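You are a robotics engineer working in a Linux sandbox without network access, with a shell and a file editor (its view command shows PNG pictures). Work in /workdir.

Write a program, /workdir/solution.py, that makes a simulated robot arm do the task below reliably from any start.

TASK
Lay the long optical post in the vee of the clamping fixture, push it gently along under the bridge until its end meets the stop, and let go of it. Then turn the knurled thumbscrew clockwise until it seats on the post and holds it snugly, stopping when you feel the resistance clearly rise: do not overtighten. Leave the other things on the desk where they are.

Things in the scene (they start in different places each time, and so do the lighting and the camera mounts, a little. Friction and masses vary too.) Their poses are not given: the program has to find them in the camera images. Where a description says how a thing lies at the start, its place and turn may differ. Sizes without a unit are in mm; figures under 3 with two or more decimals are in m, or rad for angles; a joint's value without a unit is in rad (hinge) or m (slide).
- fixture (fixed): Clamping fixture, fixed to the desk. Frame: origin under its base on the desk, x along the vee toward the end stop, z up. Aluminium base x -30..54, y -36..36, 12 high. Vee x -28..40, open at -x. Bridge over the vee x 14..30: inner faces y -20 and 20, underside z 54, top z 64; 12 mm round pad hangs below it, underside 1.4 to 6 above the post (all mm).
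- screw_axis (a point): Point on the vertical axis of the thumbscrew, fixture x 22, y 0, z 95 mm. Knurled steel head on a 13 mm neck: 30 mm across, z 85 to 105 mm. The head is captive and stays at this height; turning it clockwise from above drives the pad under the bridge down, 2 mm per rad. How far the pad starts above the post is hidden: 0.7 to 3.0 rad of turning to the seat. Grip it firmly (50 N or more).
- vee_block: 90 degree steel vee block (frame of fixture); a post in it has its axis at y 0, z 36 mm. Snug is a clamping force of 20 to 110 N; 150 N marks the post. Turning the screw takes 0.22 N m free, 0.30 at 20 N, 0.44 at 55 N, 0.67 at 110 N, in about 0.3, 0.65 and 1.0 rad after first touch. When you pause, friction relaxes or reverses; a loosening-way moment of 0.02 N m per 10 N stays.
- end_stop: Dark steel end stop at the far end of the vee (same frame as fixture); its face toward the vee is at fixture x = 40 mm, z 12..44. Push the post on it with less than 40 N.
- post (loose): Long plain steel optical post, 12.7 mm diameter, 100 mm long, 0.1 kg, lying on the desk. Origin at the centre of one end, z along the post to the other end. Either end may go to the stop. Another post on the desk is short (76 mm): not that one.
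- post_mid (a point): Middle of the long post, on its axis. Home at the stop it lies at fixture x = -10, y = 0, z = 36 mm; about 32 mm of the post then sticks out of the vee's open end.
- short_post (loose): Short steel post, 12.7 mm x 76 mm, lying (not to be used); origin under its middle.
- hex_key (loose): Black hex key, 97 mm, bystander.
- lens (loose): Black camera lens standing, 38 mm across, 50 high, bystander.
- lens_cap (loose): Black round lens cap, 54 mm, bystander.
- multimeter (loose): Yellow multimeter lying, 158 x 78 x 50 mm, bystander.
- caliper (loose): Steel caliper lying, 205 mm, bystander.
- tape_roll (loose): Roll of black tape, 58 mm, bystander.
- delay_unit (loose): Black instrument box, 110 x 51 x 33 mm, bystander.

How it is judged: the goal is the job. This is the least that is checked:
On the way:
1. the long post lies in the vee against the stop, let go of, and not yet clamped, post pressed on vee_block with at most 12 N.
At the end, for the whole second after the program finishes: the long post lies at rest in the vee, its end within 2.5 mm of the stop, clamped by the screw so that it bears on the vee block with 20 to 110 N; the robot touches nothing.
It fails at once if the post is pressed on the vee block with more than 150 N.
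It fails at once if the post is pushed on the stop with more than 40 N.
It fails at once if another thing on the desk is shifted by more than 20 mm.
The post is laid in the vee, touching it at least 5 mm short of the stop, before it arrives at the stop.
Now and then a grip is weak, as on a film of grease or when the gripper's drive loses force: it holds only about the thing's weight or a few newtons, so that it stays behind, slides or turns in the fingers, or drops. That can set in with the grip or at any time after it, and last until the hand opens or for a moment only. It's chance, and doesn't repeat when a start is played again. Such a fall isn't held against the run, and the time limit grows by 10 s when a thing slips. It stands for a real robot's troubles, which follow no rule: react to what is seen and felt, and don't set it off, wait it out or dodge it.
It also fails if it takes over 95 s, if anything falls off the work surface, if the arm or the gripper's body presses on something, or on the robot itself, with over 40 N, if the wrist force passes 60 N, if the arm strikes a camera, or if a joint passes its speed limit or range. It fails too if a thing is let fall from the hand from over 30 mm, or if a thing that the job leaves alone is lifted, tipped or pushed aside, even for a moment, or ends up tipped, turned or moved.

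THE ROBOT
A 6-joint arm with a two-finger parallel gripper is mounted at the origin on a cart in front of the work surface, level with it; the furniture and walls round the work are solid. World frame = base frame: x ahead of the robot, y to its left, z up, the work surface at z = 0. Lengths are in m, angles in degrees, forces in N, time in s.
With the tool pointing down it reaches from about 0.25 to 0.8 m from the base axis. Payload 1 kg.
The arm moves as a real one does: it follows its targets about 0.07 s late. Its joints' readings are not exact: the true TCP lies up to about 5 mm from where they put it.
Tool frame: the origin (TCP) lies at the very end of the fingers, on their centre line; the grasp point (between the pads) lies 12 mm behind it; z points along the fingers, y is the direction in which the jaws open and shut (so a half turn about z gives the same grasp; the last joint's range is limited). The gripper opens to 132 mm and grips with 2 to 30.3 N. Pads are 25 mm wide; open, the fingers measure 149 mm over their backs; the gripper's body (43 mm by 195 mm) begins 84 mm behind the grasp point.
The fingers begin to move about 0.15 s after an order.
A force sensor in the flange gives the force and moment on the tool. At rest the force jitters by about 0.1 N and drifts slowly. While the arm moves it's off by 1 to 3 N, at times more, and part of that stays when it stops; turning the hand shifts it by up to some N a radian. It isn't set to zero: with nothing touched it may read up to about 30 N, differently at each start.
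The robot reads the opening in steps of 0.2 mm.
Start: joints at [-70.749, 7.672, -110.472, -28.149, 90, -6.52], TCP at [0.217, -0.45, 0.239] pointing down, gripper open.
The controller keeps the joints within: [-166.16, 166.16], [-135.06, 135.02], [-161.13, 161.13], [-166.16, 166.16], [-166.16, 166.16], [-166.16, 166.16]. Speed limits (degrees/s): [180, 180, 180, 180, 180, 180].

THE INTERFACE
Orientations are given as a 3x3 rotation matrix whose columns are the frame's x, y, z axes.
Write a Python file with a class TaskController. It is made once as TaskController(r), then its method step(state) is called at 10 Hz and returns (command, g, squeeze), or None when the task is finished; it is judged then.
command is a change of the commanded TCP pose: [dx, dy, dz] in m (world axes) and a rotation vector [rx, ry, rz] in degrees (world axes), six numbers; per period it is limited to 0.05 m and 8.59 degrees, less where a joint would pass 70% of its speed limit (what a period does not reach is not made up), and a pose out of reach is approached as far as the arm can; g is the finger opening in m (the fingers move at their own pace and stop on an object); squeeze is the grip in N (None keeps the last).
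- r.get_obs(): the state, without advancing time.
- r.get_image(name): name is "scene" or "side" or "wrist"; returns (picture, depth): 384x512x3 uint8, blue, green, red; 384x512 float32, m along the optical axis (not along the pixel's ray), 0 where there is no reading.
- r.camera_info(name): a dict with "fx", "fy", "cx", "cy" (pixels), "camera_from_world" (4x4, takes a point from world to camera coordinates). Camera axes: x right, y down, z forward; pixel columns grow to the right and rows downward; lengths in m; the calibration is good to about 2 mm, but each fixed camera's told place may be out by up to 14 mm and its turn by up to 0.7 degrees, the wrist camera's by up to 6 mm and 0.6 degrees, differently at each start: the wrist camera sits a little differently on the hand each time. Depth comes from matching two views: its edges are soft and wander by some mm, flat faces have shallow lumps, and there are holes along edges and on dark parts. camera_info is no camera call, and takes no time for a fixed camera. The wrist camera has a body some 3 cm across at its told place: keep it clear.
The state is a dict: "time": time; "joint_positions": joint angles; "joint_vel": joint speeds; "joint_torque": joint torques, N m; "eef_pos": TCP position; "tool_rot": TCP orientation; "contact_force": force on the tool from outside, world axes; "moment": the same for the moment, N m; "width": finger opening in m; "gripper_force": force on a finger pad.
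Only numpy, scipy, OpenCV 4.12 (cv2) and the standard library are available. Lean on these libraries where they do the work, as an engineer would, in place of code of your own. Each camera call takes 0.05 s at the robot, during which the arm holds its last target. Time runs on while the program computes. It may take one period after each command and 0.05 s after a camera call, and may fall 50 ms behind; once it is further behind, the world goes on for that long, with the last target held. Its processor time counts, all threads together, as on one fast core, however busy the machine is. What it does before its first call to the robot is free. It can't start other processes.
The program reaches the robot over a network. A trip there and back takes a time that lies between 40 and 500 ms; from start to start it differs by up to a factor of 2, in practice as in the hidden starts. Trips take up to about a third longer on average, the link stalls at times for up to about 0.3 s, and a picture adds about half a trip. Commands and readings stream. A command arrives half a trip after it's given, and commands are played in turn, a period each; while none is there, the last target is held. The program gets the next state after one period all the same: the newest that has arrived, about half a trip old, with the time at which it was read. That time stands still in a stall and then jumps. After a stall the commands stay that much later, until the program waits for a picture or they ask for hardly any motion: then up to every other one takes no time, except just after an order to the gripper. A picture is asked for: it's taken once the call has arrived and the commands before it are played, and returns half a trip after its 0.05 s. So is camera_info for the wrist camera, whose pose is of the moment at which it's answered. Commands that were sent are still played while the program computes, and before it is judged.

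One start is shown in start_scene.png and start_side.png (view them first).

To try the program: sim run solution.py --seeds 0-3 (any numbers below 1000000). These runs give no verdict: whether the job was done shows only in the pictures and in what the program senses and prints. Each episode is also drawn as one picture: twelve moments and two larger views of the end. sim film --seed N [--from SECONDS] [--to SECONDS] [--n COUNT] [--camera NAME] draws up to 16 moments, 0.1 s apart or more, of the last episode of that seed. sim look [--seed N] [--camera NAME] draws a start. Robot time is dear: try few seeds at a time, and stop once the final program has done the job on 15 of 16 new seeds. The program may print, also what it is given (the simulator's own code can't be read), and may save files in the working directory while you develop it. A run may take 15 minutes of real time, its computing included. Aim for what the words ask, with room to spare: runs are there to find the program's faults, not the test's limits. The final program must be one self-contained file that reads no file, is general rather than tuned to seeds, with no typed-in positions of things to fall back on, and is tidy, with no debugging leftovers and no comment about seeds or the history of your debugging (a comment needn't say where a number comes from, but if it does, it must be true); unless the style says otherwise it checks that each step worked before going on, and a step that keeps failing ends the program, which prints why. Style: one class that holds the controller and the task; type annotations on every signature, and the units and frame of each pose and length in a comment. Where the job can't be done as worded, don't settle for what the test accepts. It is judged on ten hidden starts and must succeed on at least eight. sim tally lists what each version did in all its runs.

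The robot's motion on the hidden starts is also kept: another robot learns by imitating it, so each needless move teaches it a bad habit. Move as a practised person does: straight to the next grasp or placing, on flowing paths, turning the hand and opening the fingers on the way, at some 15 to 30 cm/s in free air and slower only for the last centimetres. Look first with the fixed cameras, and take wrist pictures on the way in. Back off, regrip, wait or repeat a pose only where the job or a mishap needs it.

View /workdir/start_scene.png

View /workdir/start_side.png

```bash
cd /workdir; ls -la; sim --help; sim run --help; sim look --help; sim film --help; nproc; python3 -c "import scipy,cv2,numpy;print(scipy.__version__,cv2.__version__,numpy.__version__)"
```

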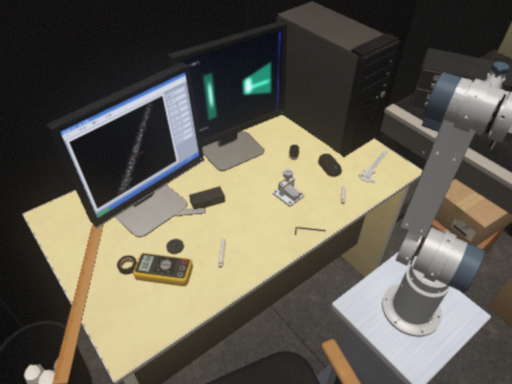

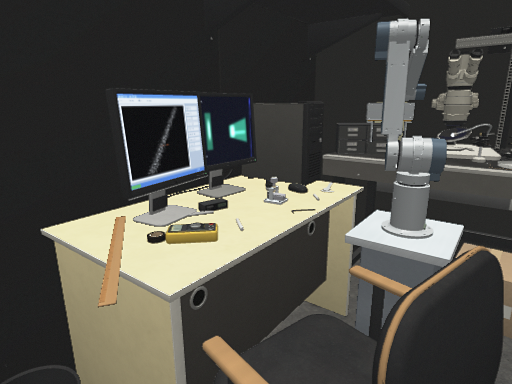

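```text
total 560
drwxr-xr-x  3 agent agent   4096 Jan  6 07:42 .
drwxr-xr-x 23 root  root    4096 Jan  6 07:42 ..
drwxr-xr-x  2 agent agent   4096 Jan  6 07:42 pics
-rw-r--r--  1 agent agent 295948 Jan  1  1970 start_scene.png
-rw-r--r--  1 agent agent 261698 Jan  1  1970 start_side.png
usage: sim [-h] {run,look,film,tally} ...

positional arguments:
  {run,look,film,tally}

options:
  -h, --help            show this help message and exit
usage: sim run [-h] [--seeds SEEDS] [--film] program

positional arguments:
  program

options:
  -h, --help     show this help message and exit
  --seeds SEEDS
  --film
usage: sim look [-h] [--seed SEED] [--camera CAMERA]

options:
  -h, --help       show this help message and exit
  --seed SEED
  --camera CAMERA
usage: sim film [-h] [--seed SEED] [--from START] [--to STOP] [--n N]
                [--camera CAMERA]

options:
  -h, --help       show this help message and exit
  --seed SEED
  --from START
  --to STOP
  --n N
  --camera CAMERA
4
1.16.1 4.12.0 2.3.5
```

```bash
cd /workdir; mkdir -p dev data; cat > dev/cap.py <<'E'
import numpy as np, pickle, time, os
class TaskController:
    def __init__(s, r):
        s.r=r; s.k=0
    def step(s, st):
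        d={'st':st}
        for n in ['scene','side','wrist']:
            d[n]=(s.r.get_image(n), s.r.camera_info(n))
            print(n, s.r.get_obs()['time'])
        i=len([f for f in os.listdir('/workdir/data') if f.startswith('s')])
        pickle.dump(d,open(f'/workdir/data/s{time.time():.3f}.pkl','wb'))
        print(st, d['scene'][1], d['side'][1], d['wrist'][1])
        return None
E
sim run dev/cap.py --seeds 0-7 | head -150; ls data pics
```

```text
seed 0: ran (1.74 s)
  peaks (forces smoothed over 0.04 s; joint_speed as a share of its limit): {'wrist_N': 0.02, 'joint_speed': 0.0}
  printed:
    scene 0.1
    side 0.2333
    wrist 0.4167
    {'time': 0.0, 'joint_positions': array([ -70.74903781,    7.70532082, -110.54160757,  -28.11050385,
             90.00030306,   -6.52082204]), 'joint_vel': array([ 0.08516821, -0.04709078, -0.1821175 , -0.03211733, -0.12733586,
           -0.01063527]), 'joint_torque': array([ 2.05891011e-02, -1.23618494e+01,  9.53590281e+00, -1.96036414e+00,
           -8.61866892e-03,  1.07822719e-02]), 'eef_pos': array([ 0.21717875, -0.44971431,  0.23759298]), 'tool_rot': array([[ 4.34786749e-01, -9.00533106e-01, -7.80055673e-04],
           [-9.00530338e-01, -4.34787362e-01,  2.24965888e-03],
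           [-2.36505064e-03, -2.75658071e-04, -9.99997165e-01]]), 'contact_force': array([ 2.97877229,  5.48484026, -9.17177438]), 'moment': array([ 0.17182483, -0.01672689,  0.04630164]), 'gripper_force': 0.0, 'width': 0.131852} {'fx': 428.3190892958426, 'fy': 428.3190892958426, 'cx': 259.0720054674782, 'cy': 194.9752976679652, 'camera_from_world': array([[-0.68732312, -0.72606387, -0.02044975,  0.40493186],
           [-0.52198293,  0.51331763, -0.68120396,  0.26579519],
           [ 0.5050948 , -0.45753281, -0.73180801,  1.18151486],
           [ 0.        ,  0.        ,  0.        ,  1.        ]])} {'fx': 332.060495792261, 'fy': 332.060495792261, 'cx': 255.28040836837968, 'cy': 189.37237046325066, 'camera_from_world': array([[-0.81663184, -0.57701343, -0.01295907,  0.47545651],
           [-0.12563762,  0.19963673, -0.97178206,  0.11336964],
           [ 0.56331841, -0.79196002, -0.23552431,  1.13621587],
           [ 0.        ,  0.        ,  0.        ,  1.        ]])} {'fx': 355.27993787254724, 'fy': 355.27993787254724, 'cx': 264.6689212447704, 'cy': 189.21914489300923, 'camera_from_world': array([[-9.00515047e-01, -4.34824391e-01, -6.31107302e-04,
            -2.41929083e-02],
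           [-4.16970918e-01,  8.63127311e-01,  2.84862244e-01,
             4.41527230e-01],
           [-1.23320326e-01,  2.56785890e-01, -9.58568257e-01,
             5.41742414e-01],
           [ 0.00000000e+00,  0.00000000e+00,  0.00000000e+00,
             1.00000000e+00]])}
seed 1: ran (1.72 s)
  peaks (forces smoothed over 0.04 s; joint_speed as a share of its limit): {'wrist_N': 0.02, 'joint_speed': 0.0}
  printed:
    scene 0.1083
    side 0.2333
    wrist 0.4
    {'time': 0.0, 'joint_positions': array([ -70.74877569,    7.70556103, -110.54197312,  -28.11076476,
             90.00037711,   -6.52012872]), 'joint_vel': array([-0.03556802,  0.03801984, -0.15636654,  0.03328088,  0.20863538,
            0.14170613]), 'joint_torque': array([  0.02642558, -12.39714258,   9.54922369,  -1.95636714,
             0.02112275,   0.02508006]), 'eef_pos': array([ 0.21718059, -0.44971186,  0.23758876]), 'tool_rot': array([[ 4.34779967e-01, -9.00536379e-01, -7.80830371e-04],
           [-9.00533597e-01, -4.34780580e-01,  2.25576364e-03],
           [-2.37088710e-03, -2.77596860e-04, -9.99997151e-01]]), 'contact_force': array([ 0.75037806, -5.40023173, -2.36968988]), 'moment': array([0.01569309, 0.00520216, 0.00057894]), 'gripper_force': 0.0, 'width': 0.131852} {'fx': 428.3190892958426, 'fy': 428.3190892958426, 'cx': 259.0720054674782, 'cy': 194.9752976679652, 'camera_from_world': array([[-0.64929244, -0.7604971 , -0.00796803,  0.45111658],
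           [-0.54850211,  0.47550285, -0.68778083,  0.29184281],
           [ 0.52684415, -0.44220042, -0.72587467,  1.16366176],
           [ 0.        ,  0.        ,  0.        ,  1.        ]])} {'fx': 332.060495792261, 'fy': 332.060495792261, 'cx': 255.28040836837968, 'cy': 189.37237046325066, 'camera_from_world': array([[-0.82835316, -0.56018718, -0.00462325,  0.46728691],
           [-0.13812199,  0.21222615, -0.96741014,  0.11918122],
           [ 0.54291193, -0.80071867, -0.25317237,  1.14801223],
           [ 0.        ,  0.        ,  0.        ,  1.        ]])} {'fx': 355.27993787254724, 'fy': 355.27993787254724, 'cx': 264.6689212447704, 'cy': 189.21914489300923, 'camera_from_world': array([[-9.00515110e-01, -4.34824261e-01, -6.30983574e-04,
            -2.41955252e-02],
           [-4.16970751e-01,  8.63127364e-01,  2.84862329e-01,
             4.41526505e-01],
           [-1.23320433e-01,  2.56785933e-01, -9.58568232e-01,
             5.41744069e-01],
           [ 0.00000000e+00,  0.00000000e+00,  0.00000000e+00,
             1.00000000e+00]])}
seed 2: ran (2.02 s)
  peaks (forces smoothed over 0.04 s; joint_speed as a share of its limit): {'wrist_N': 0.02, 'joint_speed': 0.0}
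  printed:
    scene 0.225
    side 0.375
    wrist 0.675
    {'time': 0.0, 'joint_positions': array([ -70.74842288,    7.70557001, -110.54180454,  -28.11052829,
             90.00009193,   -6.51991844]), 'joint_vel': array([-0.05734057, -0.07098818,  0.10375334,  0.10354145,  0.12403631,
           -0.1390155 ]), 'joint_torque': array([ 2.06857886e-02, -1.24208670e+01,  9.53485101e+00, -1.96090068e+00,
           -6.17649935e-03, -1.93708533e-02]), 'eef_pos': array([ 0.21718242, -0.44971106,  0.23758935]), 'tool_rot': array([[ 4.34782206e-01, -9.00535294e-01, -7.85985460e-04],
           [-9.00532511e-01, -4.34782831e-01,  2.25538410e-03],
           [-2.37278596e-03, -2.72795413e-04, -9.99997148e-01]]), 'contact_force': array([-0.22486401, -1.91692495, -7.91657595]), 'moment': array([ 0.05671316, -0.1149366 ,  0.02690195]), 'gripper_force': 0.0, 'width': 0.131852} {'fx': 428.3190892958426, 'fy': 428.3190892958426, 'cx': 259.0720054674782, 'cy': 194.9752976679652, 'camera_from_world': array([[-0.6572596 , -0.75365066, -0.00452682,  0.41269584],
           [-0.5485869 ,  0.48252454, -0.68280486,  0.27771947],
           [ 0.51678064, -0.4462967 , -0.73058677,  1.18144428],
           [ 0.        ,  0.        ,  0.        ,  1.        ]])} {'fx': 332.060495792261, 'fy': 332.060495792261, 'cx': 255.28040836837968, 'cy': 189.37237046325066, 'camera_from_world': array([[-0.81106167, -0.58414433, -0.03089292,  0.51522841],
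           [-0.11477487,  0.21070137, -0.97078919,  0.12491982],
           [ 0.57359018, -0.78382418, -0.2379369 ,  1.1238979 ],
           [ 0.        ,  0.        ,  0.        ,  1.        ]])} {'fx': 355.27993787254724, 'fy': 355.27993787254724, 'cx': 264.6689212447704, 'cy': 189.21914489300923, 'camera_from_world': array([[-9.00515060e-01, -4.34824365e-01, -6.31044301e-04,
            -2.41992818e-02],
           [-4.16970868e-01,  8.63127313e-01,  2.84862311e-01,
             4.41524955e-01],
           [-1.23320402e-01,  2.56785928e-01, -9.58568237e-01,
             5.41746137e-01],
           [ 0.00000000e+00,  0.00000000e+00,  0.00000000e+00,
             1.00000000e+00]])}
seed 3: ran (1.73 s)
  peaks (forces smoothed over 0.04 s; joint_speed as a share of its limit): {'wrist_N': 0.02, 'joint_speed': 0.0}
  printed:
    scene 0.1
    side 0.225
    wrist 0.4083
    {'time': 0.0, 'joint_positions': array([ -70.74867711,    7.70552284, -110.54206634,  -28.11055808,
             90.00072989,   -6.52026684]), 'joint_vel': array([-0.08609363,  0.09447685,  0.01183314,  0.13829628, -0.01624701,
           -0.09801458]), 'joint_torque': array([-1.84066190e-03, -1.24607265e+01,  9.52878756e+00, -1.93070538e+00,
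            6.52411390e-03, -3.84318241e-03]), 'eef_pos': array([ 0.21718217, -0.44970974,  0.2375878 ]), 'tool_rot': array([[ 4.34783685e-01, -9.00534588e-01, -7.76527361e-04],
           [-9.00531792e-01, -4.34784285e-01,  2.26210456e-03],
           [-2.37472529e-03, -2.84238580e-04, -9.99997140e-01]]), 'contact_force': array([2.6409776 , 0.10789156, 0.47811155]), 'moment': array([-0.00615917, -0.03414976,  0.02414261]), 'gripper_force': 0.0, 'width': 0.131852} {'fx': 428.3190892958426, 'fy': 428.3190892958426, 'cx': 259.0720054674782, 'cy': 194.9752976679652, 'camera_from_world': array([[-0.63725276, -0.77045919,  0.01736533,  0.42323619],
           [-0.56649432,  0.4530369 , -0.68836165,  0.30511215],
           [ 0.52248742, -0.44849772, -0.72515977,  1.18154545],
           [ 0.        ,  0.        ,  0.        ,  1.        ]])} {'fx': 332.060495792261, 'fy': 332.060495792261, 'cx': 255.28040836837968, 'cy': 189.37237046325066, 'camera_from_world': array([[-0.80073518, -0.59821088,  0.03109527,  0.4887743 ],
           [-0.16692347,  0.17297916, -0.97067748,  0.15106051],
           [ 0.575291  , -0.78244613, -0.23836593,  1.13802208],
           [ 0.        ,  0.        ,  0.        ,  1.        ]])} {'fx': 355.27993787254724, 'fy': 355.27993787254724, 'cx': 264.6689212447704, 'cy': 189.21914489300923, 'camera_from_world': array([[-9.00515110e-01, -4.34824261e-01, -6.30983574e-04,
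            -2.41948162e-02],
           [-4.16970751e-01,  8.63127364e-01,  2.84862329e-01,
             4.41525834e-01],
           [-1.23320433e-01,  2.56785933e-01, -9.58568232e-01,
             5.41743144e-01],
           [ 0.00000000e+00,  0.00000000e+00,  0.00000000e+00,
             1.00000000e+00]])}
seed 4: ran (1.79 s)
  peaks (forces smoothed over 0.04 s; joint_speed as a share of its limit): {'wrist_N': 0.02, 'joint_speed': 0.0}
  printed:
    scene 0.1167
    side 0.2583
    wrist 0.4583
    {'time': 0.0, 'joint_positions': array([ -70.74871392,    7.70557207, -110.54187855,  -28.11034791,
             90.00043179,   -6.5202847 ]), 'joint_vel': array([-0.02122118,  0.04858618, -0.05693505, -0.0373861 , -0.06233983,
            0.03089598]), 'joint_torque': array([  0.01599202, -12.44174971,   9.528667  ,  -1.95022745,
            -0.03024638,  -0.01471166]), 'eef_pos': array([ 0.21718096, -0.44971065,  0.23758827]), 'tool_rot': array([[ 4.34783385e-01, -9.00534728e-01, -7.81849981e-04],
           [-9.00531932e-01, -4.34783999e-01,  2.26156968e-03],
           [-2.37655790e-03, -2.79212049e-04, -9.99997137e-01]]), 'contact_force': array([-6.70719854, -0.66878374, -1.96685852]), 'moment': array([-0.03081151,  0.18206441,  0.05077204]), 'gripper_force': 0.0, 'width': 0.131852} {'fx': 428.3190892958426, 'fy': 428.3190892958426, 'cx': 259.0720054674782, 'cy': 194.9752976679652, 'camera_from_world': array([[-0.66008745, -0.75112867,  0.00950162,  0.42369038],
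           [-0.55375323,  0.47801034, -0.68180897,  0.29329677],
           [ 0.50758439, -0.4553151 , -0.73146856,  1.20525317],
           [ 0.        ,  0.        ,  0.        ,  1.        ]])} {'fx': 332.060495792261, 'fy': 332.060495792261, 'cx': 255.28040836837968, 'cy': 189.37237046325066, 'camera_from_world': array([[-0.80793057, -0.5886546 ,  0.0270915 ,  0.48242202],
           [-0.16251286,  0.17838685, -0.97044717,  0.15404673],
           [ 0.56642543, -0.78845665, -0.23978814,  1.13859972],
           [ 0.        ,  0.        ,  0.        ,  1.        ]])} {'fx': 355.27993787254724, 'fy': 355.27993787254724, 'cx': 264.6689212447704, 'cy': 189.21914489300923, 'camera_from_world': array([[-9.00515056e-01, -4.34824373e-01, -6.31186100e-04,
            -2.41952873e-02],
           [-4.16970914e-01,  8.63127293e-01,  2.84862305e-01,
             4.41527094e-01],
           [-1.23320280e-01,  2.56785981e-01, -9.58568239e-01,
             5.41744314e-01],
           [ 0.00000000e+00,  0.00000000e+00,  0.00000000e+00,
             1.00000000e+00]])}
seed 5: ran (1.98 s)
  peaks (forces smoothed over 0.04 s; joint_speed as a share of its limit): {'wrist_N': 0.02, 'joint_speed': 0.0}
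  printed:
    scene 0.0917
    side 0.4583
    wrist 0.65
    {'time': 0.0, 'joint_positions': array([ -70.74865736,    7.70529414, -110.54194671,  -28.1109578 ,
             90.00048158,   -6.52061406]), 'joint_vel': array([ 0.04530322,  0.19150543, -0.09239357, -0.11528429,  0.07205427,
           -0.01338041]), 'joint_torque': array([  0.01865424, -12.49107817,   9.50170917,  -1.93782238,
            -0.03747006,   0.01254682]), 'eef_pos': array([ 0.21718221, -0.44971218,  0.2375918 ]), 'tool_rot': array([[ 4.34789462e-01, -9.00531799e-01, -7.76314895e-04],
           [-9.00529035e-01, -4.34790066e-01,  2.24834945e-03],
           [-2.36224418e-03, -2.78464544e-04, -9.99997171e-01]]), 'contact_force': array([ 1.15512293, -6.41488829, -1.29046067]), 'moment': array([-0.44536648, -0.04746717, -0.16791693]), 'gripper_force': 0.0, 'width': 0.131852} {'fx': 428.3190892958426, 'fy': 428.3190892958426, 'cx': 259.0720054674782, 'cy': 194.9752976679652, 'camera_from_world': array([[-0.65242776, -0.75784401, -0.00323644,  0.44608152],
           [-0.53551376,  0.46403708, -0.70561647,  0.3122785 ],
           [ 0.53624904, -0.45863062, -0.70858657,  1.17325026],
           [ 0.        ,  0.        ,  0.        ,  1.        ]])} {'fx': 332.060495792261, 'fy': 332.060495792261, 'cx': 255.28040836837968, 'cy': 189.37237046325066, 'camera_from_world': array([[-0.8179641 , -0.57472845, -0.02493874,  0.49474898],
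           [-0.12266971,  0.21661203, -0.9685202 ,  0.11073747],
           [ 0.56203814, -0.78915552, -0.24768264,  1.12170503],
           [ 0.        ,  0.        ,  0.        ,  1.        ]])} {'fx': 355.27993787254724, 'fy': 355.27993787254724, 'cx': 264.6689212447704, 'cy': 189.21914489300923, 'camera_from_world': array([[-9.00515121e-01, -4.34824240e-01, -6.31013676e-04,
            -2.41976463e-02],
           [-4.16970733e-01,  8.63127359e-01,  2.84862371e-01,
             4.41525168e-01],
           [-1.23320419e-01,  2.56785987e-01, -9.58568219e-01,
             5.41745042e-01],
           [ 0.00000000e+00,  0.00000000e+00,  0.00000000e+00,
             1.00000000e+00]])}
data:
s1799221517.414.pkl
s1799221517.479.pkl
s1799221517.646.pkl
s1799221517.661.pkl
s1799221523.421.pkl
s1799221523.461.pkl
s1799221523.466.pkl
s1799221523.486.pkl

pics:
```

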